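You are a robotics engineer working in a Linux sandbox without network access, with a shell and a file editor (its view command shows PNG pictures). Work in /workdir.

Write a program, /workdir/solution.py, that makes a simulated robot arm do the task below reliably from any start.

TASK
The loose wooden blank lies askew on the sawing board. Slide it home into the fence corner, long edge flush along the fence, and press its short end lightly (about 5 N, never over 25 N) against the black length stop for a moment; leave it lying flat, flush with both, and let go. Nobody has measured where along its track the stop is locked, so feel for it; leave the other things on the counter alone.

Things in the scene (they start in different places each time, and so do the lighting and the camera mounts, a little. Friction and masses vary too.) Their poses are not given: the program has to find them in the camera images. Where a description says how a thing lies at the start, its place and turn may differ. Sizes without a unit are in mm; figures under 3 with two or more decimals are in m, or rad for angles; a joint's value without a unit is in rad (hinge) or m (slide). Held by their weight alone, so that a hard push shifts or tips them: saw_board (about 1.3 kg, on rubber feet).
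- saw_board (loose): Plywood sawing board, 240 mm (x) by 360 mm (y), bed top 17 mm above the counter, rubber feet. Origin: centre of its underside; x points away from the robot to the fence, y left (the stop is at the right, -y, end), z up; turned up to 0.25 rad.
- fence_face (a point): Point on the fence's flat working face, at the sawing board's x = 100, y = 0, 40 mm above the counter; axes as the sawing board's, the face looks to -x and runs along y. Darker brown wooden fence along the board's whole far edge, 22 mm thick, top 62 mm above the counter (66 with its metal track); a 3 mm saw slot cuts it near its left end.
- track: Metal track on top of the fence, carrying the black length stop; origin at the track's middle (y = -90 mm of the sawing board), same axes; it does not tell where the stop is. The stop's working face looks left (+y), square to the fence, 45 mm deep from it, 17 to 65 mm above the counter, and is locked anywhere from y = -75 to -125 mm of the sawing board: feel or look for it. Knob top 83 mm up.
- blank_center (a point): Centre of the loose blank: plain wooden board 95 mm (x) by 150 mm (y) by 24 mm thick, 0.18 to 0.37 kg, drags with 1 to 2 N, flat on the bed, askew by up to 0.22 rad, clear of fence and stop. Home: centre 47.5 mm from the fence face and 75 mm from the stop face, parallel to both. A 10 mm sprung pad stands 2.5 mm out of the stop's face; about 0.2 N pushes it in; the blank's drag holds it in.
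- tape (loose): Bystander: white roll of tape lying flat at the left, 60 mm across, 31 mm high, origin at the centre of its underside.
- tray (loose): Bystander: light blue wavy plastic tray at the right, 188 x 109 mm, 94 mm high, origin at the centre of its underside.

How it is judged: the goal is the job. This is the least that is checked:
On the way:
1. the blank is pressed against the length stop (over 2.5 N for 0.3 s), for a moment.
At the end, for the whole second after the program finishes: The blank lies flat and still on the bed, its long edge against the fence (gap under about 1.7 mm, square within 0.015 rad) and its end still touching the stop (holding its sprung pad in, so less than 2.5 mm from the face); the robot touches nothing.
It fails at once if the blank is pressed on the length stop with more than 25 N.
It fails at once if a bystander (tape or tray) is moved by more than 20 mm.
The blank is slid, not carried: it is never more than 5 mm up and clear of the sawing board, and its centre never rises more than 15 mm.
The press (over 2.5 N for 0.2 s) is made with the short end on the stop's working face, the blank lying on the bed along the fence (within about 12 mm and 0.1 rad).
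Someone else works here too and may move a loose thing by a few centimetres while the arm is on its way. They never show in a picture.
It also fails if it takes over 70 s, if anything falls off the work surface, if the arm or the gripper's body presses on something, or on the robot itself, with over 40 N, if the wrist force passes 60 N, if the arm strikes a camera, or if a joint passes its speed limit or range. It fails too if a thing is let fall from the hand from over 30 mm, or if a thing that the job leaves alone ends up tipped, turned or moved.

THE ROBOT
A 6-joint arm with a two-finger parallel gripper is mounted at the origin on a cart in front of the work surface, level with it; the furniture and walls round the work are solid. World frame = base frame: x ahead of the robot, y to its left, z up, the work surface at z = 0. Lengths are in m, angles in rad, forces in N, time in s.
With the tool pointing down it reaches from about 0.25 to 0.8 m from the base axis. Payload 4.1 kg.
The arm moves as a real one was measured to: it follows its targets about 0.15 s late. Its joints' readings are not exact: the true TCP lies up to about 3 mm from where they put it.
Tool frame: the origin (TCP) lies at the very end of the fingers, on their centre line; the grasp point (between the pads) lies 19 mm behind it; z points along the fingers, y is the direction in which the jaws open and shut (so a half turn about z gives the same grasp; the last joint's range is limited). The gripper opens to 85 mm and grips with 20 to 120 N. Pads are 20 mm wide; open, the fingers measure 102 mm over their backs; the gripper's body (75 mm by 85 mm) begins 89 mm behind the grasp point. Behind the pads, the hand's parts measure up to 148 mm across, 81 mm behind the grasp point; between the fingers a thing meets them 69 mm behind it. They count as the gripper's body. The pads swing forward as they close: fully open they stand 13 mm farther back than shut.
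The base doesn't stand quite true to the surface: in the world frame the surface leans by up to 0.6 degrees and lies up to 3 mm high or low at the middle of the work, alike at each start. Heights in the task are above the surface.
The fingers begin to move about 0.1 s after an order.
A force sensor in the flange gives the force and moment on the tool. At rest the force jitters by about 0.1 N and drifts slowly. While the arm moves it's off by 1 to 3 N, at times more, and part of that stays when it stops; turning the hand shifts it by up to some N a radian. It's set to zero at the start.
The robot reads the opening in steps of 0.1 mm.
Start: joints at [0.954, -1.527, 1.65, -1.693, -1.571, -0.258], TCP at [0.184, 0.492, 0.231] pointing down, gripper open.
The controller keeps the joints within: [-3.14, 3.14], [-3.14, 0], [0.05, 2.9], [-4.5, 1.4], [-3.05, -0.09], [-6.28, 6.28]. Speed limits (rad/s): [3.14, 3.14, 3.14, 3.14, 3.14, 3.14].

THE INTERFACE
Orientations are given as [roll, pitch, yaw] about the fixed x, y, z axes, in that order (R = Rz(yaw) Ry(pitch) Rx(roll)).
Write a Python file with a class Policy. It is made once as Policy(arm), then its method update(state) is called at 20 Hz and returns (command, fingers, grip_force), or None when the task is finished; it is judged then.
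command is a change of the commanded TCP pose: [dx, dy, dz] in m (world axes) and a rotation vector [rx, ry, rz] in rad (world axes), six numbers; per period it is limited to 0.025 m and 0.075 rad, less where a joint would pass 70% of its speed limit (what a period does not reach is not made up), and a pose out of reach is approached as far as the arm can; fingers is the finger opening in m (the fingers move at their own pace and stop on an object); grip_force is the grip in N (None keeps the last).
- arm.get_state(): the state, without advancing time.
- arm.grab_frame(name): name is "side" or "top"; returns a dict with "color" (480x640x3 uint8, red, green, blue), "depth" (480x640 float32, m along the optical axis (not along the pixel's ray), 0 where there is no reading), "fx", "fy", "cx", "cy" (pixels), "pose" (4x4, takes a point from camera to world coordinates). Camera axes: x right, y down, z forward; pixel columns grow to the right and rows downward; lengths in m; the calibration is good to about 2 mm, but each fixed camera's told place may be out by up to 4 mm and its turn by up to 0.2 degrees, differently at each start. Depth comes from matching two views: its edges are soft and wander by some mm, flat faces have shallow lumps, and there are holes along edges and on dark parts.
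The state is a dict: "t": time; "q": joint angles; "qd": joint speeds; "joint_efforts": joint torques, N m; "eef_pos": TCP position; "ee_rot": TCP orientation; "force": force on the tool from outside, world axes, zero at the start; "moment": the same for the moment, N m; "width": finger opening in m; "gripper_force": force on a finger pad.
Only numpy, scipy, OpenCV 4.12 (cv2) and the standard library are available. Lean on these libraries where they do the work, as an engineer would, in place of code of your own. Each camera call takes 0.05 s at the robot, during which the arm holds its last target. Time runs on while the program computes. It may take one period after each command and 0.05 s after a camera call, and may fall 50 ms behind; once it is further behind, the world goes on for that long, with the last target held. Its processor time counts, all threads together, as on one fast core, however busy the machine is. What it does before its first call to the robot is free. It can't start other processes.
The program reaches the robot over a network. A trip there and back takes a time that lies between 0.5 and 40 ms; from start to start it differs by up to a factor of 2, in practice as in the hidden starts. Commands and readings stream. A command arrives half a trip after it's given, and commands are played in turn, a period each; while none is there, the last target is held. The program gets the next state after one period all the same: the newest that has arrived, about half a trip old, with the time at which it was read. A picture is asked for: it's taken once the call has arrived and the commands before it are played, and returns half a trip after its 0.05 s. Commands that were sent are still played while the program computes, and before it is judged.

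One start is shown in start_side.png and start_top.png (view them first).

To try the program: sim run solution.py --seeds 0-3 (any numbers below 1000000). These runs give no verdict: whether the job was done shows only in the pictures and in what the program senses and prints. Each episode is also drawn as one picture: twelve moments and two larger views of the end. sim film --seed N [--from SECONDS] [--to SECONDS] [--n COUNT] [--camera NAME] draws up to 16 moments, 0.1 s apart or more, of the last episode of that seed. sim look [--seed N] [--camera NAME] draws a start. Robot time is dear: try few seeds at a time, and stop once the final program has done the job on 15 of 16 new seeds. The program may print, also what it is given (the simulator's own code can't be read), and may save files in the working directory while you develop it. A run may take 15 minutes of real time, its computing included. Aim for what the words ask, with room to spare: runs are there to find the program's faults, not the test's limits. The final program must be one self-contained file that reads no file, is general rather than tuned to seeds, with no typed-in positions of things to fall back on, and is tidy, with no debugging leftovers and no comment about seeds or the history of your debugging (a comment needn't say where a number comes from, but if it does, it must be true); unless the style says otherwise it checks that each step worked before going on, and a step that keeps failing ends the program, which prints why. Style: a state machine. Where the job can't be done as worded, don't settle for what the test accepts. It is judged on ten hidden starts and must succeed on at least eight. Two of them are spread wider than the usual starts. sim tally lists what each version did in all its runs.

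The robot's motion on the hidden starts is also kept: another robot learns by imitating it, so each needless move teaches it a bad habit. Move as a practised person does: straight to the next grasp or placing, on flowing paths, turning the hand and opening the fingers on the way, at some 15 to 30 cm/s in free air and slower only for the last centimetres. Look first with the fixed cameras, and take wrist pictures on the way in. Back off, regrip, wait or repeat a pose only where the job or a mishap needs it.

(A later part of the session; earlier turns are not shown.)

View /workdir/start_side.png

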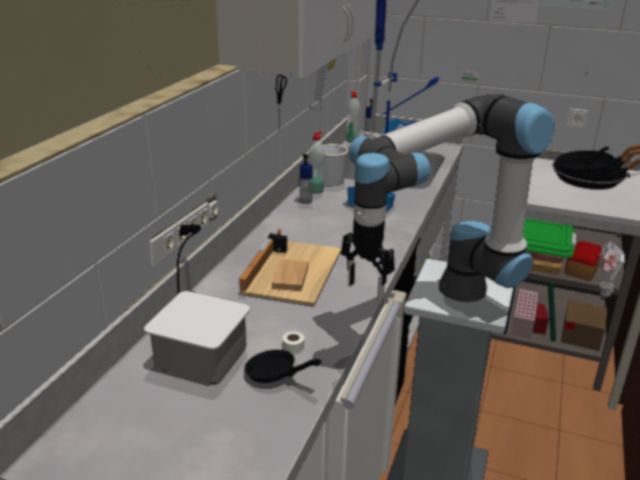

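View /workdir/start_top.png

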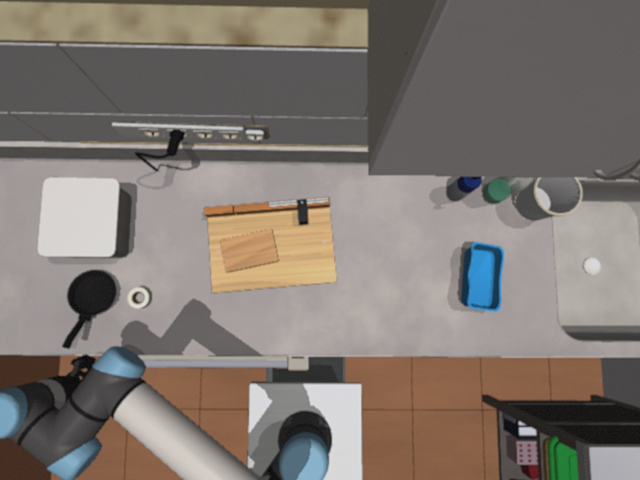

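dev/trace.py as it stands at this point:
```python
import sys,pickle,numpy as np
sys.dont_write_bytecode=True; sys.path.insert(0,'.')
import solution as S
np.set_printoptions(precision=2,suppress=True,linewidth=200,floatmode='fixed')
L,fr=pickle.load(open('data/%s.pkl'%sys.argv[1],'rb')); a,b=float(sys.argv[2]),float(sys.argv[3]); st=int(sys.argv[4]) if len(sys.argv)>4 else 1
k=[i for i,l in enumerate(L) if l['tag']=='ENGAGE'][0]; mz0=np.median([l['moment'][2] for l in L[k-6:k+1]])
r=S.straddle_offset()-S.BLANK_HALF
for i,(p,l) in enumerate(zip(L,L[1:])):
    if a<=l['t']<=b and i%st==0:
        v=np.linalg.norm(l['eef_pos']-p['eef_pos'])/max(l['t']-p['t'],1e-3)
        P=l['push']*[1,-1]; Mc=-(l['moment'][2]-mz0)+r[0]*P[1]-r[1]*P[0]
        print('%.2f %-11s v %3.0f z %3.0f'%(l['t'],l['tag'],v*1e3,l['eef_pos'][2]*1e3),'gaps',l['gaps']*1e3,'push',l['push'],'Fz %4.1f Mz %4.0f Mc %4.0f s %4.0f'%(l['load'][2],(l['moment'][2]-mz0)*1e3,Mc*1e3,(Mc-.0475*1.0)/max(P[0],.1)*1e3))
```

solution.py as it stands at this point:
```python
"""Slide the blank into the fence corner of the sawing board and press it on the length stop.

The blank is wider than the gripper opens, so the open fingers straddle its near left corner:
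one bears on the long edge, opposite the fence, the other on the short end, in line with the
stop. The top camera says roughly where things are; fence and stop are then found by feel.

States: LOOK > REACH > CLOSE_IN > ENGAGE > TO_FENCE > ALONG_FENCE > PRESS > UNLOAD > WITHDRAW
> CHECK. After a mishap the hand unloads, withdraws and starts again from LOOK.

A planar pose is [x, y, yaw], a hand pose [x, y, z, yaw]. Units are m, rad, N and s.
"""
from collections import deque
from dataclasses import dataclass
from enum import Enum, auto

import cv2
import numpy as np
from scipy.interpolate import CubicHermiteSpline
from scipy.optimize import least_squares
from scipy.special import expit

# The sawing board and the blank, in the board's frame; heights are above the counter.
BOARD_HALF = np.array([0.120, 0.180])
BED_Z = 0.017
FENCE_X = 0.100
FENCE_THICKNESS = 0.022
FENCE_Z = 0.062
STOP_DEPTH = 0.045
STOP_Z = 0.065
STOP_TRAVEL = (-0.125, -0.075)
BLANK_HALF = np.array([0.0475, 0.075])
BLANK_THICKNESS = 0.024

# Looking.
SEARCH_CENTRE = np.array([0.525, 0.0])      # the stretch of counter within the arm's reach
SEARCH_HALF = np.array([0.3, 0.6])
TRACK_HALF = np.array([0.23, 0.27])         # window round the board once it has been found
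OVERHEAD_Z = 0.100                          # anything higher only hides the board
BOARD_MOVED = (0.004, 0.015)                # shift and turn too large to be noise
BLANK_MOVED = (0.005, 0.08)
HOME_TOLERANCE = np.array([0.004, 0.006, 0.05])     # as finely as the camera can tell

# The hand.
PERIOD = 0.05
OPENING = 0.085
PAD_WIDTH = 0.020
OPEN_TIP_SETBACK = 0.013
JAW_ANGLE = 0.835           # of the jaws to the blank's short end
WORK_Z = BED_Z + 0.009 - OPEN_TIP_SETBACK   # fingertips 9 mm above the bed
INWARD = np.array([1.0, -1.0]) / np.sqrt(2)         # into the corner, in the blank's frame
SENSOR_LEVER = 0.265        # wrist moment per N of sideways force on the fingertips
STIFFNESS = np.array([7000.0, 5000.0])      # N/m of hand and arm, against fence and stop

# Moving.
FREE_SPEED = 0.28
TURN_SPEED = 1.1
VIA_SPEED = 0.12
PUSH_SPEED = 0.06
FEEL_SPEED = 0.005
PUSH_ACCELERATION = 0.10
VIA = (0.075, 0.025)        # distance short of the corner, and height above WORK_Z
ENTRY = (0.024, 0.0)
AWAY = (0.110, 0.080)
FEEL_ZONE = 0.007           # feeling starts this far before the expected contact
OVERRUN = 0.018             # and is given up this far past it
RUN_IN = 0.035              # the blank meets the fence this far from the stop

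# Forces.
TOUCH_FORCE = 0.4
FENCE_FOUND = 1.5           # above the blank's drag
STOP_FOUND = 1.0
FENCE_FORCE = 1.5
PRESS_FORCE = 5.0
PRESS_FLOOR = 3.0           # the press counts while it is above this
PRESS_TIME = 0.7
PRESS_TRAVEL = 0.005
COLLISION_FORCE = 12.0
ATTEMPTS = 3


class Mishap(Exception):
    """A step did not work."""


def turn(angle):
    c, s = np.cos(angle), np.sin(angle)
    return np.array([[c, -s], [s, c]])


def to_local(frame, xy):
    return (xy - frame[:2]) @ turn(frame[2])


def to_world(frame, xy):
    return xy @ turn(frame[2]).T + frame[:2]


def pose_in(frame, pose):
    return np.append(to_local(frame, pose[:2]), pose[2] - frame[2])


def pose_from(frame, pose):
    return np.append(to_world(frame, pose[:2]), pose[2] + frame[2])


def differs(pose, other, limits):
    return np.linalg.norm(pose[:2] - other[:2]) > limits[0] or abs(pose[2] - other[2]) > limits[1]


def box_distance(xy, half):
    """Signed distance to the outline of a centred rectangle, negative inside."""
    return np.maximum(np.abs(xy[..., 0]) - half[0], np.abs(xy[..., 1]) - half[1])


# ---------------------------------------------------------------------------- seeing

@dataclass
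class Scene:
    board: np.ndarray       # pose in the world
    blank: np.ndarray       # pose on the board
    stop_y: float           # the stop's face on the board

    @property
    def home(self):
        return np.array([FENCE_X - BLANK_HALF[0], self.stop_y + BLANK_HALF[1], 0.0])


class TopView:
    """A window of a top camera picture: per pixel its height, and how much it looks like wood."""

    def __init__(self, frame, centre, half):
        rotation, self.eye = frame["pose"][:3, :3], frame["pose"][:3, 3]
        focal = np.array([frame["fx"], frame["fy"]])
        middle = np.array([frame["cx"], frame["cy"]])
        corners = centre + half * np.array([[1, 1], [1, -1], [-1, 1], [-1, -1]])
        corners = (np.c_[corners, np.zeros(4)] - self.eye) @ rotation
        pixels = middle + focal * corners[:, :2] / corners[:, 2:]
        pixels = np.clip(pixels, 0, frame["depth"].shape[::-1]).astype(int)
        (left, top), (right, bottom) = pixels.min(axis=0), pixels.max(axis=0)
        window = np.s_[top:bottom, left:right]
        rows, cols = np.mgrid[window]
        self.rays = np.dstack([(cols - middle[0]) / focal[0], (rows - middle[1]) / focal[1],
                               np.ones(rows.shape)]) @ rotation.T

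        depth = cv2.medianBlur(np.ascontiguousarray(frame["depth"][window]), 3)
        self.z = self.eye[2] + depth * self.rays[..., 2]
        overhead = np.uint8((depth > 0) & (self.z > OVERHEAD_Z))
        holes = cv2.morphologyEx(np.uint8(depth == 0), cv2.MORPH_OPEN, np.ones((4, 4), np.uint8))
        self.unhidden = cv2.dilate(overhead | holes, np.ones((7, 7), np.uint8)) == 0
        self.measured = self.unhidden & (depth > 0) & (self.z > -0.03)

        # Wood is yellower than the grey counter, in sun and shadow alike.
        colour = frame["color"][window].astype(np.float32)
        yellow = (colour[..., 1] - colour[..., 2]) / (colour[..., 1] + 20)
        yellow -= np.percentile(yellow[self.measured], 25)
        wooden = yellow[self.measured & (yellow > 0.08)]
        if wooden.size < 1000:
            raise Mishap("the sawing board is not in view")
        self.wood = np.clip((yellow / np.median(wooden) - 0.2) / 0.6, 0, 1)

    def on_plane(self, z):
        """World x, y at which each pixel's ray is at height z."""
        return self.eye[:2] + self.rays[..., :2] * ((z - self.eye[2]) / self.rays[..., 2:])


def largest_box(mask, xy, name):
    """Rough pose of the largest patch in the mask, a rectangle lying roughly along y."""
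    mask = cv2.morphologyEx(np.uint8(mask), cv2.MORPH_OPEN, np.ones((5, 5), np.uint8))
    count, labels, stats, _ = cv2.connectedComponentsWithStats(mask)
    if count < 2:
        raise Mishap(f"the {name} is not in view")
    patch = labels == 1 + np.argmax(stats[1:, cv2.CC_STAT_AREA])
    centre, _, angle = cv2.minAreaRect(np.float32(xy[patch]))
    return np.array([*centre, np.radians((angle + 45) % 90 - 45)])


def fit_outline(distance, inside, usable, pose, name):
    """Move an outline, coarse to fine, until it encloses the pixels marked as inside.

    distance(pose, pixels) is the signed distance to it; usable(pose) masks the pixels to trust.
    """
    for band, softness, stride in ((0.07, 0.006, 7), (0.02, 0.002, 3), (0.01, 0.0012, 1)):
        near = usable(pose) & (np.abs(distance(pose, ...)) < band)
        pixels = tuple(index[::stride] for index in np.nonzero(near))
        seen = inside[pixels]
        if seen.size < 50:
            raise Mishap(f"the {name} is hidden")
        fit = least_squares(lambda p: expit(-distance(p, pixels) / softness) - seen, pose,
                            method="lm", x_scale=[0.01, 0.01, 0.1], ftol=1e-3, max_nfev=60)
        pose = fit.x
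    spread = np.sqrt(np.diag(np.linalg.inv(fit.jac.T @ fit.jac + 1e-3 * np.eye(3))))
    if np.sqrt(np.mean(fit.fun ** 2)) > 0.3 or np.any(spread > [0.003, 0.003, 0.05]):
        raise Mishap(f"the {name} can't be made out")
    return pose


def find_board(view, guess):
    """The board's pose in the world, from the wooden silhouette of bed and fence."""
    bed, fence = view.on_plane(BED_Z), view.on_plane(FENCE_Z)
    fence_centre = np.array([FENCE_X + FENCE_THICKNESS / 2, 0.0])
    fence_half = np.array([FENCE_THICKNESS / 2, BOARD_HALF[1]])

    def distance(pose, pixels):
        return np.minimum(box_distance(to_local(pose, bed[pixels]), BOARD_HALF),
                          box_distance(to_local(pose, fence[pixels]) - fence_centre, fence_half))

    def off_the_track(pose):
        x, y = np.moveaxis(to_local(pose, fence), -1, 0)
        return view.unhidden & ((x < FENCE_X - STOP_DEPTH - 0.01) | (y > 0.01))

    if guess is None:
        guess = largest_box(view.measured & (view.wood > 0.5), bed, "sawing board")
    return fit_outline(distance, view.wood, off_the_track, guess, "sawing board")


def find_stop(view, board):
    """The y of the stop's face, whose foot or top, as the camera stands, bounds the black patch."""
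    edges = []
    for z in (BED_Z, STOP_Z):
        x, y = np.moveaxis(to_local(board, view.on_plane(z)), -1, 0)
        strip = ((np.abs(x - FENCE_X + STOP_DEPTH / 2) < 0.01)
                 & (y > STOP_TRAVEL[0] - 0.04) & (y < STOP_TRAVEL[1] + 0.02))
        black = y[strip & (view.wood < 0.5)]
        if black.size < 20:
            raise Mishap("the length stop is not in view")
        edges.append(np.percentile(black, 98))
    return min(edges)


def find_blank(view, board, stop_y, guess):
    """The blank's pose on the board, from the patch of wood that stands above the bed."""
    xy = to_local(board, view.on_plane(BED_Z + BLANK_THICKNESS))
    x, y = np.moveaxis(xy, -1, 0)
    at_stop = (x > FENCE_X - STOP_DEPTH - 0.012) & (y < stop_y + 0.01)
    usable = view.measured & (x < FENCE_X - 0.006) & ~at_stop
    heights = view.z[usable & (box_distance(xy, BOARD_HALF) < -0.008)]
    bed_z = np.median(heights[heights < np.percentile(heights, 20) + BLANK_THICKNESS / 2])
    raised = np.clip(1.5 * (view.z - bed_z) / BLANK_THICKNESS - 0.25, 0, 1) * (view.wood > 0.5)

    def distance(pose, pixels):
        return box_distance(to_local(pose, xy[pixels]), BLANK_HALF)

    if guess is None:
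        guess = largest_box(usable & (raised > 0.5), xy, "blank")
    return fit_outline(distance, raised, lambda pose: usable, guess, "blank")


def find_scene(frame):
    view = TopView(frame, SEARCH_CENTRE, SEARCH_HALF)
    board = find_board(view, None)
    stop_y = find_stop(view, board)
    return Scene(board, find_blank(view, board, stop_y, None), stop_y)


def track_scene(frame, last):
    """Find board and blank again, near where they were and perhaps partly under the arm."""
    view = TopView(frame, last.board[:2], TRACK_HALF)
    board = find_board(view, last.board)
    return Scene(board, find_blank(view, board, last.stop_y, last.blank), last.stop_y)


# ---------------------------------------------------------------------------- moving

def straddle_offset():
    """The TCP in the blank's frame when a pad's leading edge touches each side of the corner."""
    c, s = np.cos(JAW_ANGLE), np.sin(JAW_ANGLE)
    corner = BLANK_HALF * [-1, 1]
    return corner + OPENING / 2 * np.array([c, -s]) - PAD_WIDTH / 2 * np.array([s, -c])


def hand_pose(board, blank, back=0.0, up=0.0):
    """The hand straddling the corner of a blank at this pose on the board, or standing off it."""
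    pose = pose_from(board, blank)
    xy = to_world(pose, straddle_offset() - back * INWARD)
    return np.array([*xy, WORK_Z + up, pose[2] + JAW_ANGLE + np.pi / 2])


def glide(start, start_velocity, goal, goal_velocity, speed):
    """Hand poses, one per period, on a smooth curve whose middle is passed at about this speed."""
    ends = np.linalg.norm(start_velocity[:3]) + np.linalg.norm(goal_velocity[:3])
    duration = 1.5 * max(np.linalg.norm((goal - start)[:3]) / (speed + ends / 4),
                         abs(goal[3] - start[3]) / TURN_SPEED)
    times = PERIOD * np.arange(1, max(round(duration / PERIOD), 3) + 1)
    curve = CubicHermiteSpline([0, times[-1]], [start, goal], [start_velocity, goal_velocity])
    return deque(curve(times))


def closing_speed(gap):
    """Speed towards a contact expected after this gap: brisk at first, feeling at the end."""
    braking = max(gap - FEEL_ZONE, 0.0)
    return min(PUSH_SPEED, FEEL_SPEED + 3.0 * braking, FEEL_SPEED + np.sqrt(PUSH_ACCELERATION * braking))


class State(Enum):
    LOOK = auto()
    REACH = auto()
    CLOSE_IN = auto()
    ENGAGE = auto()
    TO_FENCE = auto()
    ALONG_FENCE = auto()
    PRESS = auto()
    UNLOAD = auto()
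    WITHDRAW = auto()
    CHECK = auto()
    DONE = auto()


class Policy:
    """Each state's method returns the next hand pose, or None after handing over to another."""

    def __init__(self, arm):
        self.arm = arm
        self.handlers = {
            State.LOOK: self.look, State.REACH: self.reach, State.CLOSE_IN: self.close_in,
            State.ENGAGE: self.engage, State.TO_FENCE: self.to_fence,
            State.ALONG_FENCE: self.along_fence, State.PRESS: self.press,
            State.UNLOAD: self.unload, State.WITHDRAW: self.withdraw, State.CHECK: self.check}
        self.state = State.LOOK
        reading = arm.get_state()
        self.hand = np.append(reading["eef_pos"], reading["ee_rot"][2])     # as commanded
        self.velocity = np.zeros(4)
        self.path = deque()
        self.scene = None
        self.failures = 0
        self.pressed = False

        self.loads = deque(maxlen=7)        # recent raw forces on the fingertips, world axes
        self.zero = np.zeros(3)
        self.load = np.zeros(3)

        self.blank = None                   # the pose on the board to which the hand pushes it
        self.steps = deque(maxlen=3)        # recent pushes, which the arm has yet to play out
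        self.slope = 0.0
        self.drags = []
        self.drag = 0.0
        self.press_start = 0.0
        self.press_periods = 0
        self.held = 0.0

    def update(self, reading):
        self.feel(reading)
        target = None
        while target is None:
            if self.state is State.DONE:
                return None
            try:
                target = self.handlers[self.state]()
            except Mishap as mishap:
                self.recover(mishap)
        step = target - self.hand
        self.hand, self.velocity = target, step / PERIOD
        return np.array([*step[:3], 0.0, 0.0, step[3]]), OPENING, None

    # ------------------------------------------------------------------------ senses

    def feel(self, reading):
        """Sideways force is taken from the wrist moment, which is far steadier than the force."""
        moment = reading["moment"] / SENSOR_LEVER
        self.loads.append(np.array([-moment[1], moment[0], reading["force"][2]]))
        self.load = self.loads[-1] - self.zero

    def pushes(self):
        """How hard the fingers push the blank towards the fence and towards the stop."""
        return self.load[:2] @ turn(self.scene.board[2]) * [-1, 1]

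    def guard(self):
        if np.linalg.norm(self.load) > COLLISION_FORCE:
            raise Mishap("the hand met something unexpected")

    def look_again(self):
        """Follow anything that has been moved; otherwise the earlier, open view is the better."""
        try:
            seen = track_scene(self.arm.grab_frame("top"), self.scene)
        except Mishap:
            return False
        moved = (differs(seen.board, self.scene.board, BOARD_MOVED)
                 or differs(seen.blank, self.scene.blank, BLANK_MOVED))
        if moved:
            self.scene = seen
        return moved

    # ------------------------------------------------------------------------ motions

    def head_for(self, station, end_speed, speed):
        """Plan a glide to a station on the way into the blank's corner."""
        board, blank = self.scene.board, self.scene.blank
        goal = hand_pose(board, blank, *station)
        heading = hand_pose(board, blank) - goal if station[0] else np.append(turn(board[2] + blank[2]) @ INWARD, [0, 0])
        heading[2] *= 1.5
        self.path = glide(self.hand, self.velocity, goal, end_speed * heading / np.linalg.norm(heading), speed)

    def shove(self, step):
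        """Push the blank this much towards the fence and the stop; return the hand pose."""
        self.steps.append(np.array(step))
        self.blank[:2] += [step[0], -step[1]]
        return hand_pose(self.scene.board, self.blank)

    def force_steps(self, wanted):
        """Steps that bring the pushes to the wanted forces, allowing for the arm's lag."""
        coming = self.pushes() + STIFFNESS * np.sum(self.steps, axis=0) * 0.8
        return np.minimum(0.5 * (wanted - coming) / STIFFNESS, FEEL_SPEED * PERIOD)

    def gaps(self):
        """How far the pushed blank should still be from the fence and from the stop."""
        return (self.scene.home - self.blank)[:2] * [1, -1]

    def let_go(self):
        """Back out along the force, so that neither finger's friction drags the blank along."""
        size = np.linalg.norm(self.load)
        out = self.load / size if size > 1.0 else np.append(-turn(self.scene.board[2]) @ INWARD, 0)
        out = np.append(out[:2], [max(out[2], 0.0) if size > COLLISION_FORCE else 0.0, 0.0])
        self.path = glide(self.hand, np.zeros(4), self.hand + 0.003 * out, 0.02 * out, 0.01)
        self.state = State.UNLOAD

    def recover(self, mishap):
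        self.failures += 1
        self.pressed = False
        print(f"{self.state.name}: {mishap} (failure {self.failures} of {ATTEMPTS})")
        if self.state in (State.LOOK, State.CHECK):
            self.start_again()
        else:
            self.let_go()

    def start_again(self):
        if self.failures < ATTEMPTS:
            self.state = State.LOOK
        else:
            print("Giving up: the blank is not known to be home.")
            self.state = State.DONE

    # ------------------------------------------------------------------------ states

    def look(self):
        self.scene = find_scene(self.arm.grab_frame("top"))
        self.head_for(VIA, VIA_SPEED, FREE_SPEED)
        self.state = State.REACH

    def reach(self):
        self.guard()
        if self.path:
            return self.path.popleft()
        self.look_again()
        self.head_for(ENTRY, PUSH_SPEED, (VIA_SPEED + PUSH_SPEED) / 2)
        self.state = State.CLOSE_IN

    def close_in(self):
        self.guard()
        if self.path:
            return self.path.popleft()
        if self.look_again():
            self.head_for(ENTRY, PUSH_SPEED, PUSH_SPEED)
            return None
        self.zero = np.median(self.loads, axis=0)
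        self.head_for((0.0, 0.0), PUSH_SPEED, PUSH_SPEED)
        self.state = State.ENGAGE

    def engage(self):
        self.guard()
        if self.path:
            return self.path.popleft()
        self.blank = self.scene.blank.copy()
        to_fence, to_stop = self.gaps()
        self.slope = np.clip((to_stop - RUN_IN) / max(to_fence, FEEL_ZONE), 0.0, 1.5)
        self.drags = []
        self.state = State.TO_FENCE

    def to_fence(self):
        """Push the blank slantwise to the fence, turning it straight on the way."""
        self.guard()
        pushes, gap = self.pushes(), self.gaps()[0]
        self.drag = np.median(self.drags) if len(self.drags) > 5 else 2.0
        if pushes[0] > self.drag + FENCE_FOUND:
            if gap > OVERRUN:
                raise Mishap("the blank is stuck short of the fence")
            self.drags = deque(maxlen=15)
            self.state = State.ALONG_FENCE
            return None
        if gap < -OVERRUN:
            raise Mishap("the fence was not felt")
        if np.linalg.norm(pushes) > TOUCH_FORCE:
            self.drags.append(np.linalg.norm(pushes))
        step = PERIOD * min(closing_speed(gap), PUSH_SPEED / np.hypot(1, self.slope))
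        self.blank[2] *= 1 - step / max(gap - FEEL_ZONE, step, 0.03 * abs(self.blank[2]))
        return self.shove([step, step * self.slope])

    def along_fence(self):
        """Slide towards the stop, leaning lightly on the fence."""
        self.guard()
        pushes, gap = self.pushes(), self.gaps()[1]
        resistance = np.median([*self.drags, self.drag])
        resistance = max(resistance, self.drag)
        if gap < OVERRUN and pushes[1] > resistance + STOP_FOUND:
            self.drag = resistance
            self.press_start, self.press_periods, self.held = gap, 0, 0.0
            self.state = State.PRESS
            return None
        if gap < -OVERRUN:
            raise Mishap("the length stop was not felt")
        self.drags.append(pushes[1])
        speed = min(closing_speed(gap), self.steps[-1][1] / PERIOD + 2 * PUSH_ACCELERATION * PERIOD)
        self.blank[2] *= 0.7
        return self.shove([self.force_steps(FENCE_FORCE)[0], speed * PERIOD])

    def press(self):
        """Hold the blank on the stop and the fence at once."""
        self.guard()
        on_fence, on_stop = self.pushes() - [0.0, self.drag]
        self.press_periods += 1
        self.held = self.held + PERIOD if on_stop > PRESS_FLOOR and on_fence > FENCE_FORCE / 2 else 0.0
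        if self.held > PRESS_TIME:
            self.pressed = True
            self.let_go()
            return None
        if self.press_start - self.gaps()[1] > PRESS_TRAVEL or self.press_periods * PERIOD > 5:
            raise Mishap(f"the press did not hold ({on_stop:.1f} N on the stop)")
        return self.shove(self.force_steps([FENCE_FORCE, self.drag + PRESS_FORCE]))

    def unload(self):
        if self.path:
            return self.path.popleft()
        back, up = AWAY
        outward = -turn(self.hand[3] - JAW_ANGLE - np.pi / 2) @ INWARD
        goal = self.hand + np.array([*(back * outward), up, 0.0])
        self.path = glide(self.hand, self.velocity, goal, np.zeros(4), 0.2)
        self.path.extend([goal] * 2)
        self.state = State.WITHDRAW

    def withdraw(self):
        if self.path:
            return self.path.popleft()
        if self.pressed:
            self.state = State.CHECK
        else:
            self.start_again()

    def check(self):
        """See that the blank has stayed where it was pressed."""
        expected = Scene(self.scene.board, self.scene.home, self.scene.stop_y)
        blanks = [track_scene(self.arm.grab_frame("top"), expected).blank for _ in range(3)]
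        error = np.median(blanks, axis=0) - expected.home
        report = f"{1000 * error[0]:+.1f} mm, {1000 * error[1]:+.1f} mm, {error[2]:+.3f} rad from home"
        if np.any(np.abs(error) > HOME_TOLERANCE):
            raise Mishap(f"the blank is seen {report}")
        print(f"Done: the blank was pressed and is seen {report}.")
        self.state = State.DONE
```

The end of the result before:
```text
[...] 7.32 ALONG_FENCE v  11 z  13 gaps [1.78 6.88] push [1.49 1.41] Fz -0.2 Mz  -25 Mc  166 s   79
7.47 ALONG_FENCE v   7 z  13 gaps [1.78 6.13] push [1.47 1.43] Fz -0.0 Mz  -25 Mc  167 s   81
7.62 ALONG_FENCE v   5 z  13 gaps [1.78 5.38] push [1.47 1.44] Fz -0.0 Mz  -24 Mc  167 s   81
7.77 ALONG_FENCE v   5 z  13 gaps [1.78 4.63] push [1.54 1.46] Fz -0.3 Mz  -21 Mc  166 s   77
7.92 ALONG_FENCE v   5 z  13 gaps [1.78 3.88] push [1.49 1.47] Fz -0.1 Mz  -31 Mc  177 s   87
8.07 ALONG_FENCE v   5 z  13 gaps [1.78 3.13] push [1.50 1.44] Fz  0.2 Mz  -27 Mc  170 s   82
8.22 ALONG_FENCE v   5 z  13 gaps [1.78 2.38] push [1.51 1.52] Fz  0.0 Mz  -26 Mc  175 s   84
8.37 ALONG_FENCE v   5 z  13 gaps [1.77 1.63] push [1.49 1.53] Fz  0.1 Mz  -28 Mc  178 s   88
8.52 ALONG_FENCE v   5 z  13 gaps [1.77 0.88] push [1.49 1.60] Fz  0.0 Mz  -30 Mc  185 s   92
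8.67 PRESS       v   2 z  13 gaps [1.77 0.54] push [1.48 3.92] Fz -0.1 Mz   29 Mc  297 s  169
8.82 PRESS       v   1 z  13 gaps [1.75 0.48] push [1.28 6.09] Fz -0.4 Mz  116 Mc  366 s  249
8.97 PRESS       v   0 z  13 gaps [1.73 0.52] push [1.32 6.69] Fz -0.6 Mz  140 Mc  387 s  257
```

```bash
which gcc cc g++ clang tcc; python3 -c "import numba" ; pip list 2>/dev/null | head -30
```

```text
which: no gcc in (/usr/local/sbin:/usr/local/bin:/usr/sbin:/usr/bin:/sbin:/bin)
which: no cc in (/usr/local/sbin:/usr/local/bin:/usr/sbin:/usr/bin:/sbin:/bin)
which: no g++ in (/usr/local/sbin:/usr/local/bin:/usr/sbin:/usr/bin:/sbin:/bin)
which: no clang in (/usr/local/sbin:/usr/local/bin:/usr/sbin:/usr/bin:/sbin:/bin)
which: no tcc in (/usr/local/sbin:/usr/local/bin:/usr/sbin:/usr/bin:/sbin:/bin)
Traceback (most recent call last):
  File "<string>", line 1, in <module>
    import numba
ModuleNotFoundError: No module named 'numba'
```

```bash
cd /workdir; python3 - <<'E'
src=open('solution.py').read()
head=src[:src.index('# ---------------------------------------------------------------------------- moving')]
a=head.index('"""Slide'); b=head.index('from collections')
head=head[:a]+'''"""Slide the blank into the fence corner of the sawing board and press it on the length stop.

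The blank is wider than the gripper opens, so the open fingers straddle its near left corner.
The side finger pushes the long edge to the fence while the end finger stays clear, so that the
blank is free to square itself; then the end finger pushes it along the fence onto the stop.
The top camera says roughly where things are; fence and stop are found by feel.

States: LOOK > REACH > CLOSE_IN > TO_FENCE > ALONG_FENCE > PRESS > UNLOAD > WITHDRAW > CHECK.
After a mishap the hand unloads, withdraws and starts again from LOOK, a few times at most.

A planar pose is [x, y, yaw], a hand pose [x, y, z, yaw]. Units are m, rad, N and s.
"""
'''+head[b:]
a=head.index('HOME_TOLERANCE'); b=head.index('class Mishap')
head=head[:a]+'''HOME_TOLERANCE = np.array([0.006, 0.009, 0.07])     # as finely as the depth picture can tell

# The hand, whose heading to the board stays the same throughout.
PERIOD = 0.05
OPENING = 0.085
PAD_WIDTH = 0.020
OPEN_TIP_SETBACK = 0.013
WORK_Z = BED_Z + 0.009 - OPEN_TIP_SETBACK   # fingertips 9 mm above the bed
JAW_ANGLE = 0.99                            # puts the end finger on the blank's centre line
SPAN = OPENING * np.array([np.cos(JAW_ANGLE), np.sin(JAW_ANGLE)])   # side finger to end finger
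SIDE_FINGER = PAD_WIDTH / 2 * np.array([np.sin(JAW_ANGLE), -np.cos(JAW_ANGLE)]) - SPAN / 2
END_CLEARANCE = 0.007                       # of the end finger, until the blank is square
SENSOR_LEVER = 0.265                        # wrist moment per N of sideways force on a fingertip
STIFFNESS = np.array([7000.0, 5000.0])      # N/m of hand and arm, against fence and stop

# Moving. The offsets are in the board's axes, from where the hand meets or leaves the blank.
VIA = np.array([-0.055, 0.050, 0.025])
ENTRY = np.array([-0.018, 0.008, 0.0])
AWAY = np.array([-0.080, 0.080, 0.080])
FREE_SPEED = 0.28
TURN_SPEED = 1.1
VIA_SPEED = 0.13
PUSH_SPEED = 0.06
FEEL_SPEED = 0.005
PUSH_ACCELERATION = 0.2
FEEL_ZONE = 0.006           # feeling starts this far before the expected contact
OVERRUN = 0.018             # and is given up this far past it
RUN_OUT = 0.014             # the blank is to be on the fence this far before the stop

# Forces.
USUAL_DRAG = 1.5
TOUCH_FORCE = 0.4
FENCE_FOUND = 1.3           # above the blank's drag
STOP_FOUND = 1.0
FLUSH_BEARING = 0.035       # the fence bears at least this far from a flush blank's left end
FENCE_FORCE = 1.5
PRESS_FORCE = 5.0
PRESS_FLOOR = 3.0           # the press counts while it is above this
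PRESS_TIME = 0.7
GIVE = 0.003                # more travel than this under load means that the board is sliding
COLLISION_FORCE = 12.0
PATIENCE = 10.0             # the longest that a state may take
ATTEMPTS = 3


'''+head[b:]
a=head.index('def pose_in'); b=head.index('def differs')
head=head[:a]+head[b:]
body='''# ---------------------------------------------------------------------------- moving

def meeting_point(blank):
    """Where on the board the side finger meets the long edge, with the end finger clear."""
    from_corner = SPAN[1] - END_CLEARANCE - SPAN[0] * max(blank[2], 0.0)
    return to_world(blank, BLANK_HALF * [-1, 1] - [0.0, from_corner])


def hand_pose(board, finger, offset=(0.0, 0.0, 0.0)):
    """The hand pose that puts the side finger at, or this far off, a point on the board."""
    xy = to_world(board, finger + offset[:2] - SIDE_FINGER)
    return np.array([*xy, WORK_Z + offset[2], board[2] + JAW_ANGLE + np.pi / 2])


def glide(start, start_velocity, goal, goal_velocity, speed):
    """Hand poses, one per period, on a smooth curve whose middle is passed at about this speed."""
    ends = np.linalg.norm(start_velocity[:3]) + np.linalg.norm(goal_velocity[:3])
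    duration = 1.5 * max(np.linalg.norm((goal - start)[:3]) / (speed + ends / 4),
                         abs(goal[3] - start[3]) / TURN_SPEED)
    times = PERIOD * np.arange(1, max(round(duration / PERIOD), 3) + 1)
    curve = CubicHermiteSpline([0, times[-1]], [start, goal], [start_velocity, goal_velocity])
    return deque(curve(times))


def closing_speed(gap):
    """Speed towards a contact expected after this gap: brisk at first, feeling at the end."""
    return np.clip(FEEL_SPEED + 3.5 * (gap - FEEL_ZONE), FEEL_SPEED, PUSH_SPEED)


class State(Enum):
    LOOK = auto()
    REACH = auto()
    CLOSE_IN = auto()
    TO_FENCE = auto()
    ALONG_FENCE = auto()
    PRESS = auto()
    UNLOAD = auto()
    WITHDRAW = auto()
    CHECK = auto()
    DONE = auto()


class Policy:
    """Each state's method returns the next hand pose, or None after entering another state."""

    def __init__(self, arm):
        self.arm = arm
        self.handlers = {
            State.LOOK: self.look, State.REACH: self.reach, State.CLOSE_IN: self.close_in,
            State.TO_FENCE: self.to_fence, State.ALONG_FENCE: self.along_fence,
            State.PRESS: self.press, State.UNLOAD: self.unload, State.WITHDRAW: self.withdraw,
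            State.CHECK: self.check}
        reading = arm.get_state()
        self.state = State.LOOK
        self.time = self.entered = reading["t"]
        self.failures = 0
        self.pressed = False
        self.scene = None

        self.hand = np.append(reading["eef_pos"], reading["ee_rot"][2])     # as commanded
        self.velocity = np.zeros(4)
        self.path = deque()
        self.finger = np.zeros(2)           # the side finger on the board, as commanded
        self.steps = deque(maxlen=3)        # its last steps, which the arm has yet to play out
        self.drift = 0.0                    # its speed towards the stop on the way to the fence

        self.wrenches = deque(maxlen=7)     # the last raw forces and moments about the vertical
        self.zero = np.zeros(4)
        self.force = np.zeros(3)
        self.twist = 0.0
        self.drags = []
        self.drag = USUAL_DRAG
        self.held = 0.0
        self.given = 0.0

    def update(self, reading):
        self.feel(reading)
        target = None
        while target is None:
            if self.state is State.DONE:
                return None
            try:
                target = self.handlers[self.state]()
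            except Mishap as mishap:
                self.recover(mishap)
        step = target - self.hand
        self.hand, self.velocity = target, step / PERIOD
        return np.array([*step[:3], 0.0, 0.0, step[3]]), OPENING, None

    def enter(self, state):
        self.state, self.entered = state, self.time

    def recover(self, mishap):
        self.failures += 1
        self.pressed = False
        print(f"{self.state.name}: {mishap} (failure {self.failures} of {ATTEMPTS})")
        if self.state in (State.LOOK, State.CHECK):
            self.start_again()
        else:
            self.let_go()

    def start_again(self):
        if self.failures < ATTEMPTS:
            self.enter(State.LOOK)
        else:
            print("Giving up: the blank is not known to be home.")
            self.enter(State.DONE)

    # ------------------------------------------------------------------------ senses

    def feel(self, reading):
        """Sideways force is taken from the wrist moment, which is far steadier than the force."""
        self.time = reading["t"]
        mx, my, mz = reading["moment"]
        wrench = np.array([-my / SENSOR_LEVER, mx / SENSOR_LEVER, reading["force"][2], mz])
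        self.wrenches.append(wrench)
        self.force, self.twist = (wrench - self.zero)[:3], (wrench - self.zero)[3]

    def pushes(self):
        """How hard the fingers push the blank towards the fence and towards the stop."""
        return self.force[:2] @ turn(self.scene.board[2]) * [-1, 1]

    def bearing(self):
        """How far from its left end the fence bears on the blank, by the moments about that corner."""
        on_fence, along = self.pushes()
        tcp = np.array([-2 * BLANK_HALF[0], -SPAN[1]]) - SIDE_FINGER
        moment = -self.twist - tcp[0] * along - tcp[1] * on_fence
        return (moment - BLANK_HALF[0] * self.drag) / on_fence

    def gaps(self):
        """How far the hand should have to go until the blank is on the fence and on the stop."""
        home = self.scene.home[:2] + BLANK_HALF * [-1, 1] - [0.0, SPAN[1]]
        return (home - self.finger) * [1, -1]

    def guard(self):
        if np.linalg.norm(self.force) > COLLISION_FORCE:
            raise Mishap("the hand met something unexpected")
        if self.time - self.entered > PATIENCE:
            raise Mishap("it is taking too long")

    def look_again(self):
        """Follow anything that has been moved; otherwise the earlier, open view is the better."""
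        try:
            seen = track_scene(self.arm.grab_frame("top"), self.scene)
        except Mishap:
            return False
        moved = (differs(seen.board, self.scene.board, BOARD_MOVED)
                 or differs(seen.blank, self.scene.blank, BLANK_MOVED))
        if moved:
            self.scene = seen
        return moved

    # ------------------------------------------------------------------------ motions

    def head_for(self, offset, heading, end_speed, speed):
        """Plan a glide to this offset from the blank, to arrive with this heading and speed."""
        board = self.scene.board
        goal = hand_pose(board, meeting_point(self.scene.blank), offset)
        heading = np.array([*(turn(board[2]) @ heading[:2]), heading[2], 0.0])
        self.path = glide(self.hand, self.velocity, goal,
                          end_speed * heading / np.linalg.norm(heading), speed)

    def fence_speed(self, gap):
        """A blank that leads with its left corner is brought in gently, lest it wedge on it."""
        lead = SPAN[1] * max(-self.scene.blank[2], 0.0)
        return np.minimum(closing_speed(gap), closing_speed(gap - lead) + FEEL_SPEED)

    def room(self):
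        """How far the hand may drift towards the stop before the blank must be on the fence."""
        ahead = END_CLEARANCE + SPAN[0] * max(self.scene.blank[2], 0.0)
        return max(self.gaps()[1] - ahead - RUN_OUT, 0.0)

    def shove(self, step):
        """The hand pose after this step towards the fence and the stop."""
        self.steps.append(step)
        self.finger = self.finger + [step[0], -step[1]]
        return hand_pose(self.scene.board, self.finger)

    def force_steps(self, wanted):
        """Steps that bring the pushes to the wanted forces, allowing for the arm's lag."""
        coming = self.pushes() + 0.8 * STIFFNESS * np.sum(self.steps, axis=0)
        return np.minimum(0.5 * (wanted - coming) / STIFFNESS, FEEL_SPEED * PERIOD)

    def let_go(self):
        """Back out along the force, so that neither finger's friction drags the blank along."""
        out = np.append(self.force, 0.0) / max(np.linalg.norm(self.force), 1.0)
        if self.pressed or out[2] < 0:
            out[2] = 0.0
        self.path = glide(self.hand, np.zeros(4), self.hand + 0.003 * out, 0.02 * out, 0.01)
        self.enter(State.UNLOAD)

    # ------------------------------------------------------------------------ states

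    def look(self):
        self.scene = find_scene(self.arm.grab_frame("top"))
        self.head_for(VIA, ENTRY - VIA, VIA_SPEED, FREE_SPEED)
        self.enter(State.REACH)

    def reach(self):
        self.guard()
        if self.path:
            return self.path.popleft()
        self.look_again()
        self.head_for(ENTRY, -ENTRY, PUSH_SPEED, (VIA_SPEED + PUSH_SPEED) / 2)
        self.enter(State.CLOSE_IN)

    def close_in(self):
        self.guard()
        if self.path:
            return self.path.popleft()
        if self.look_again():
            self.head_for(ENTRY, -ENTRY, PUSH_SPEED, PUSH_SPEED)
            return None
        self.zero = np.median(self.wrenches, axis=0)
        self.finger = meeting_point(self.scene.blank) + ENTRY[:2]
        way = np.linspace(0.0, max(self.gaps()[0], FEEL_ZONE), 50)
        self.drift = self.room() / np.trapezoid(1 / self.fence_speed(way), way)
        self.drags = []
        self.enter(State.TO_FENCE)
        return self.shove(PERIOD * np.array([self.fence_speed(self.gaps()[0]), self.drift]))

    def to_fence(self):
        """Curve in to the fence, sliding towards the stop all the while, until the edge is flush."""
        self.guard()
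        pushes, (to_fence, to_stop) = self.pushes(), self.gaps()
        speeds = np.array([self.fence_speed(to_fence), min(self.drift, 2 * (to_stop - FEEL_ZONE))])
        if pushes[0] > self.drag + FENCE_FOUND:
            if self.bearing() > FLUSH_BEARING and to_fence < 2 * FEEL_ZONE:
                self.drags = deque(maxlen=15)
                self.enter(State.ALONG_FENCE)
                return None
            # Caught on a corner: sliding on under a firm push turns it flush.
            speeds[0] *= np.clip(self.drag + FENCE_FOUND + 1.5 - pushes[0], -0.5, 1.0)
            speeds[1] = min(max(self.drift, 3 * FEEL_SPEED), 2 * (to_stop - FEEL_ZONE))
        elif to_fence < -OVERRUN:
            raise Mishap("the fence was not felt")
        elif to_fence > FEEL_ZONE and np.linalg.norm(pushes) > TOUCH_FORCE:
            self.drags.append(np.linalg.norm(pushes))
            if len(self.drags) > 5:
                self.drag = np.percentile(self.drags, 25)
        return self.shove(PERIOD * np.array([speeds[0], max(speeds[1], 0.0)]))

    def along_fence(self):
        """Slide on until the stop is felt, leaning lightly on the fence."""
        self.guard()
        along, to_stop = self.pushes()[1], self.gaps()[1]
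        resistance = max(np.median([*self.drags, along]), self.drag)
        if to_stop < 2 * FEEL_ZONE and along > resistance + STOP_FOUND:
            self.drag = resistance
            self.held = self.given = 0.0
            self.enter(State.PRESS)
            return None
        if to_stop < -OVERRUN:
            raise Mishap("the length stop was not felt")
        self.drags.append(along)
        speed = min(closing_speed(to_stop), self.steps[-1][1] / PERIOD + PUSH_ACCELERATION * PERIOD)
        return self.shove([self.force_steps(FENCE_FORCE)[0], speed * PERIOD])

    def press(self):
        """Hold the blank on the stop and on the fence at once."""
        self.guard()
        on_fence, on_stop = self.pushes() - [0.0, self.drag]
        holding = on_stop > PRESS_FLOOR and on_fence > FENCE_FORCE / 2
        self.held = self.held + PERIOD if holding else 0.0
        if self.held > PRESS_TIME:
            self.pressed = True
            self.let_go()
            return None
        steps = self.force_steps([FENCE_FORCE, self.drag + PRESS_FORCE])
        if on_stop > PRESS_FLOOR / 2:
            self.given += steps[1]
        if self.given > GIVE or self.gaps()[1] < -OVERRUN:
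            raise Mishap(f"the stop gives way at {on_stop:.1f} N")
        return self.shove(steps)

    def unload(self):
        if self.path:
            return self.path.popleft()
        goal = self.hand + [*(turn(self.scene.board[2]) @ AWAY[:2]), AWAY[2], 0.0]
        self.path = glide(self.hand, self.velocity, goal, np.zeros(4), FREE_SPEED * 0.75)
        self.enter(State.WITHDRAW)

    def withdraw(self):
        if self.path:
            return self.path.popleft()
        self.velocity = np.zeros(4)
        if self.pressed:
            self.enter(State.CHECK)
        else:
            self.start_again()

    def check(self):
        """See that the blank has stayed home; one noisy picture is not reason enough to go back."""
        expected = Scene(self.scene.board, self.scene.home, self.scene.stop_y)
        for _ in range(3):
            error = track_scene(self.arm.grab_frame("top"), expected).blank - expected.home
            if np.all(np.abs(error) < HOME_TOLERANCE):
                print("Done: the blank was felt flush on the fence, pressed on the stop and seen home.")
                self.enter(State.DONE)
                return None
        raise Mishap(f"the blank is seen off home by {error.round(3)}")
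'''
open('solution.py','w').write(head+body)
E
cat > dev/bench.py <<'E'
"""Own planar contact model, to try the contact logic offline."""
import sys,io,contextlib; sys.dont_write_bytecode=True; sys.path.insert(0,'.')
import numpy as np, solution as S
from collections import Counter
np.set_printoptions(precision=3,suppress=True,linewidth=200)
def run(N=150,seed=0,T=16,wide=1.0,muf=(.25,.55),verbose=True,trace=None,sig=.003):
    g=np.random.default_rng(seed); U=lambda a,b:g.uniform(a,b,N)
    m=U(.18,.37); mu_f=U(*muf); mu_b=np.clip(mu_f*U(.9,1.4),.28,.56); mu_p=U(.7,1.3); I=m*(.095**2+.15**2)/12
    stop=U(-.125,-.075); p=U(0,.011)+1j*U(.045,.07); th=U(-.22,.22)*wide
    if wide>1: p=p+.02*np.exp(1j*U(0,6.28))
    th0=th.copy(); p0=p.copy(); v=np.zeros(N,complex); w=np.zeros(N)
    cal=g.normal(0,sig,N)+1j*g.normal(0,sig,N); yerr=g.normal(0,.004,N); kf=U(5000,9000); Flim=U(6,9)
    delay=g.integers(100,170,N)
    bpos=np.zeros(N,complex); B=.5+0j
    cur=[0]
    def see(frame,last=None):
        i=cur[0]; q=p[i]-bpos[i]; b=B+bpos[i]+cal[i]
        return S.Scene(np.array([b.real,b.imag,yerr[i]]),np.array([q.real,q.imag,th[i]])+g.normal(0,1,3)*[.001,.002,.017],stop[i]+(g.normal(-.001,.001) if last is None else last.stop_y-stop[i]))
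    S.find_scene=see; S.track_scene=see
    class Arm:
        def get_state(s): return dict(t=0,eef_pos=np.array([.36,.22,.08]),ee_rot=np.array([np.pi,0,S.JAW_ANGLE+np.pi/2]))
        def grab_frame(s,n): return None
    P=[S.Policy(Arm()) for _ in range(N)]; outs=[io.StringIO() for _ in range(N)]
    cmd=np.array([q.hand for q in P]); hand=cmd.copy(); dt=.0005; hist=np.tile(cmd,(400,1,1)); hk=0
    corners=np.array([1+1j,1-1j,-1-1j,-1+1j]); corners=corners.real*.0475+1j*corners.imag*.075
    br=np.zeros((4,N),complex); tf=np.zeros((2,N)); tw=np.zeros((2,N)); ts=np.zeros((2,N))
    Fh=np.zeros(N,complex); Mh=np.zeros(N); done=np.zeros(N); Fs=np.zeros(N); pt=np.zeros(N); best=np.zeros(N); peak=np.zeros(N); bias=g.normal(0,.12,(N,2)); mzb=g.normal(0,.008,N); hold=np.zeros(N); ar=np.arange(N)
    def contact(pen,n,vrel,t,k,mu,c=8):
        Nn=np.where(pen>0,np.maximum(k*pen-c*(vrel*n.conj()).real,0),0); vt=(vrel*(1j*n).conj()).real
        t[:]=np.clip(t-k*vt*dt,-mu*Nn,mu*Nn)
        return n*(Nn+1j*np.clip(t-3*vt,-mu*Nn,mu*Nn)),Nn
    last=None
    for k in range(int(T*20)):
        old=cmd.copy()
        for i,q in enumerate(P):
            if done[i]: continue
            cur[0]=i; F=np.array([Fh[i].real,Fh[i].imag])+g.normal(0,.03,2)+(bias[i] if q.state.name not in('REACH','CLOSE_IN','LOOK') else 0)
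            with contextlib.redirect_stdout(outs[i]):
                o=q.update(dict(t=k*.05,force=g.normal(0,.3,3),moment=np.array([F[1]*.265,-F[0]*.265,Mh[i]+g.normal(0,.006)+(mzb[i] if q.state.name not in('REACH','CLOSE_IN') else 0)])))
            if o is None: done[i]=k*.05
            else: cmd[i]+=o[0][[0,1,2,5]]
            if i==trace: print('%.2f %-11s'%(k*.05,q.state.name),q.gaps()*1e3,q.pushes(),'s %.0f th %.3f drag %.2f stop %.1f'%(q.bearing()*1e3,th[i],q.drag,Fs[i]))
        if done.all(): break
        for j in range(100):
            hk=(hk+1)%400; hist[hk]=old+(cmd-old)*(j+1)/100
            hand+=(hist[(hk-delay)%400,ar]-hand)*dt/.065
            tcp=hand[:,0]+1j*hand[:,1]-B; e=np.exp(1j*(hand[:,3]-np.pi/2))
            f=tcp+e*np.array([[.0425-.01j],[-.0425-.01j]]); vf=0*f if last is None else (f-last)/dt; last=f
            R=np.exp(1j*th); r=corners[:,None]*R; vc=v+1j*w*r; lim=mu_b*m*9.81/4
            br-=4000*vc*dt; br*=np.minimum(1,lim/(abs(br)+1e-12)); Fc=br-6*vc; Fc*=np.minimum(1,lim/(abs(Fc)+1e-12))
            F=Fc.sum(0); M=(r.conj()*Fc).imag.sum(0); Fb=-F
            l=(f-p)/R; px=.0475-abs(l.real); py=.075-abs(l.imag); pen=np.minimum(px,py); pen=np.where(hand[:,2]<.028,pen,-1)
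            n=np.where(px<py,-np.sign(l.real),-1j*np.sign(l.imag))*R
            Ff,_=contact(pen,n,v+1j*w*(f-p)-vf,tf,kf,mu_p); F=F+Ff.sum(0); M=M+((f-p).conj()*Ff).imag.sum(0)
            Fh=-Ff.sum(0); Mh=-((f-tcp).conj()*Ff).imag.sum(0)
            c=p+r[:2]-bpos; Fw,_=contact(c.real-.1,-np.ones((2,N),complex),vc[:2],tw,3e4,mu_f,15); F=F+Fw.sum(0); M=M+(r[:2].conj()*Fw).imag.sum(0)
            so=.055+1j*stop+bpos; l=(so-p)/R; rs=np.array([r[1],so-p])
            pen=np.array([np.where(c[1].real>.055,stop-c[1].imag,-1),np.where(abs(l.real)<.0475,l.imag+.075,-1)])
            Fq,Ns=contact(pen,np.array([1j+0*R,1j*R]),v+1j*w*rs,ts,3e4,mu_f,15); F=F+Fq.sum(0); M=M+(rs.conj()*Fq).imag.sum(0); Fs=Ns.sum(0)
            Fb=Fb-Fw.sum(0)-Fq.sum(0); ab=abs(Fb); bpos+=Fb/(ab+1e-9)*np.maximum(ab-Flim,0)*dt*.03
            v=v+F/m*dt; w=w+M/I*dt; p+=v*dt; th+=w*dt
        pt=np.where(Fs>2.5,pt+.05,0); best=np.maximum(best,pt); peak=np.maximum(peak,Fs)
    q=p-bpos; gx=(.0525-q.real)*1e3; gy=(q.imag-.075-stop)*1e3
    ok=(gx<.5)&(abs(th)<.005)&(gy<.5)&(best>.5)&(done>0); fails=np.array([x.failures for x in P])
    print('ok %d/%d, with retries %d, time med %.1f max %.1f, board slip p90 %.2f max %.2f mm, stop peak %.1f..%.1f'%(ok.sum(),N,(fails>0).sum(),np.median(done),done.max(),np.percentile(abs(bpos),90)*1e3,abs(bpos).max()*1e3,np.percentile(peak,5),peak.max()))
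    if verbose:
        for i in np.nonzero(~ok|(fails>0)|(abs(bpos)>.002))[0][:25]:
            print(i,'ok' if ok[i] else 'BAD','th0 %.2f room %.0f muf %.2f mup %.2f drag %.1f lim %.1f cal %.0f,%.0f | gx %.1f gy %.1f th %.3f press %.2f slip %.1f t %.1f'%(th0[i],(p0[i].imag-.075-stop[i])*1e3,mu_f[i],mu_p[i],mu_b[i]*m[i]*9.81,Flim[i],cal[i].real*1e3,cal[i].imag*1e3,gx[i],gy[i],th[i],best[i],abs(bpos[i])*1e3,done[i]),[x[:45] for x in outs[i].getvalue().split('\n') if x and not x.startswith('Done')])
if __name__=='__main__':
    exec(sys.argv[1])
E
time OMP_NUM_THREADS=1 python3 dev/bench.py "run(200,T=25)"
```

```text
ok 89/200, with retries 76, time med 8.6 max 21.5, board slip p90 1.58 max 16.94 mm, stop peak 4.6..7.7
0 ok th0 0.16 room 60 muf 0.35 mup 0.70 drag 1.0 lim 6.2 cal 2,-1 | gx 0.2 gy -0.0 th 0.001 press 1.25 slip 1.1 t 13.9 ['CHECK: the blank is seen off home by [-0.009 ']
4 BAD th0 0.21 room 70 muf 0.42 mup 1.11 drag 1.5 lim 7.0 cal -3,-4 | gx 10.6 gy -1.2 th 0.149 press 1.00 slip 1.7 t 15.6 ['CHECK: the blank is seen off home by [-0.013 ', 'CHECK: the blank is seen off home by [-0.011 ', 'CHECK: the blank is seen off home by [-0.008 ', 'Giving up: the blank is not known to be home.']
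6 BAD th0 0.07 room 96 muf 0.54 mup 0.77 drag 1.6 lim 7.2 cal 0,0 | gx 5.5 gy -0.4 th 0.075 press 0.95 slip 0.6 t 12.4 ['CHECK: the blank is seen off home by [-0.007 ']
7 BAD th0 0.11 room 86 muf 0.27 mup 1.10 drag 1.1 lim 7.5 cal 0,-2 | gx 5.9 gy -0.5 th 0.082 press 1.00 slip 0.0 t 17.2 ['CHECK: the blank is seen off home by [-0.008 ', 'CHECK: the blank is seen off home by [-0.006 ']
9 BAD th0 0.16 room 68 muf 0.47 mup 0.81 drag 2.0 lim 8.2 cal 5,0 | gx 4.9 gy -0.4 th 0.067 press 1.00 slip 0.5 t 13.0 ['CHECK: the blank is seen off home by [-0.007 ']
12 BAD th0 0.17 room 62 muf 0.27 mup 0.77 drag 1.3 lim 8.1 cal 1,-0 | gx 5.5 gy -0.4 th 0.075 press 1.05 slip 0.0 t 17.8 ['CHECK: the blank is seen off home by [-0.009 ', 'CHECK: the blank is seen off home by [-0.007 ']
13 BAD th0 0.20 room 109 muf 0.47 mup 0.96 drag 1.0 lim 7.9 cal 7,-1 | gx 3.5 gy -0.2 th 0.047 press 0.90 slip 1.3 t 7.2 []
16 BAD th0 0.16 room 83 muf 0.51 mup 1.13 drag 1.9 lim 7.9 cal -1,4 | gx 9.5 gy -1.0 th 0.133 press 1.15 slip 3.5 t 20.5 ['CHECK: the blank is seen off home by [-0.014 ', 'CHECK: the blank is seen off home by [-0.011 ', 'CHECK: the blank is seen off home by [-0.009 ', 'Giving up: the blank is not known to be home.']
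17 BAD th0 0.20 room 60 muf 0.39 mup 0.84 drag 1.5 lim 7.8 cal 4,-0 | gx 4.9 gy -0.4 th 0.068 press 1.00 slip 0.0 t 12.2 ['CHECK: the blank is seen off home by [-0.007 ']
18 BAD th0 0.07 room 97 muf 0.52 mup 0.79 drag 1.3 lim 8.5 cal -2,-3 | gx 2.7 gy -0.2 th 0.037 press 1.00 slip 0.0 t 6.9 []
19 BAD th0 -0.06 room 55 muf 0.48 mup 1.15 drag 1.3 lim 6.6 cal 5,-5 | gx 1.3 gy -0.1 th 0.018 press 0.90 slip 0.3 t 6.2 []
20 BAD th0 0.04 room 68 muf 0.52 mup 1.10 drag 1.0 lim 7.8 cal 5,-7 | gx 0.9 gy -0.1 th 0.012 press 0.90 slip 0.3 t 5.7 []
22 BAD th0 0.22 room 98 muf 0.27 mup 0.78 drag 1.1 lim 8.5 cal 1,-3 | gx 4.6 gy -0.3 th 0.063 press 1.00 slip 0.0 t 16.7 ['CHECK: the blank is seen off home by [-0.008 ', 'CHECK: the blank is seen off home by [-0.007 ']
24 BAD th0 -0.07 room 80 muf 0.51 mup 1.15 drag 1.6 lim 7.6 cal 1,-6 | gx 2.6 gy -0.2 th 0.035 press 0.90 slip 0.2 t 6.5 []
25 BAD th0 0.18 room 102 muf 0.44 mup 0.80 drag 1.3 lim 6.2 cal -4,4 | gx 10.0 gy -1.0 th 0.140 press 1.00 slip 2.1 t 20.2 ['CHECK: the blank is seen off home by [-0.014 ', 'CHECK: the blank is seen off home by [-0.013 ', 'CHECK: the blank is seen off home by [-0.011 ', 'Giving up: the blank is not known to be home.']
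26 BAD th0 0.09 room 99 muf 0.40 mup 1.11 drag 1.8 lim 8.0 cal -1,3 | gx 7.2 gy -0.6 th 0.100 press 1.05 slip 0.6 t 20.0 ['CHECK: the blank is seen off home by [-0.01  ', 'CHECK: the blank is seen off home by [-0.01  ', 'CHECK: the blank is seen off home by [-0.009 ', 'Giving up: the blank is not known to be home.']
28 BAD th0 0.19 room 58 muf 0.45 mup 1.25 drag 1.3 lim 6.9 cal -1,-2 | gx 7.2 gy -0.6 th 0.099 press 1.15 slip 0.3 t 16.7 ['CHECK: the blank is seen off home by [-0.01  ', 'CHECK: the blank is seen off home by [-0.008 ', 'CHECK: the blank is seen off home by [-0.006 ', 'Giving up: the blank is not known to be home.']
30 BAD th0 -0.08 room 67 muf 0.46 mup 0.86 drag 1.6 lim 6.9 cal -0,-3 | gx 1.7 gy -0.1 th 0.023 press 0.90 slip 0.4 t 7.0 []
35 BAD th0 0.07 room 76 muf 0.42 mup 1.14 drag 1.2 lim 8.5 cal 4,7 | gx 3.0 gy -0.2 th 0.040 press 0.90 slip 0.0 t 8.4 []
36 BAD th0 0.21 room 106 muf 0.31 mup 1.02 drag 0.9 lim 6.7 cal 2,-0 | gx 4.6 gy -0.3 th 0.063 press 1.10 slip 0.0 t 18.0 ['CHECK: the blank is seen off home by [-0.007 ', 'CHECK: the blank is seen off home by [-0.008 ']
40 BAD th0 0.16 room 86 muf 0.30 mup 0.77 drag 1.1 lim 8.1 cal -0,1 | gx 6.3 gy -0.5 th 0.087 press 1.00 slip 0.0 t 18.6 ['CHECK: the blank is seen off home by [-0.008 ', 'CHECK: the blank is seen off home by [-0.008 ', 'CHECK: the blank is seen off home by [-0.007 ', 'Giving up: the blank is not known to be home.']
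42 BAD th0 -0.13 room 97 muf 0.49 mup 1.18 drag 1.6 lim 7.0 cal -3,3 | gx 0.6 gy -0.0 th 0.008 press 0.95 slip 0.3 t 9.2 []
43 BAD th0 0.21 room 85 muf 0.39 mup 0.97 drag 1.2 lim 7.1 cal -2,2 | gx 6.8 gy -0.6 th 0.094 press 1.00 slip 0.1 t 19.5 ['CHECK: the blank is seen off home by [-0.01 -', 'CHECK: the blank is seen off home by [-0.008 ', 'CHECK: the blank is seen off home by [-0.006 ', 'Giving up: the blank is not known to be home.']
44 BAD th0 0.03 room 103 muf 0.49 mup 1.23 drag 1.4 lim 6.0 cal 8,-1 | gx 4.2 gy -0.3 th 0.056 press 0.95 slip 1.5 t 6.8 []
46 BAD th0 -0.22 room 51 muf 0.45 mup 1.17 drag 1.1 lim 8.6 cal 1,2 | gx 4.3 gy 2.6 th -0.058 press 0.95 slip 0.0 t 7.7 []

real	0m24.464s
user	0m24.015s
sys	0m0.328s
```

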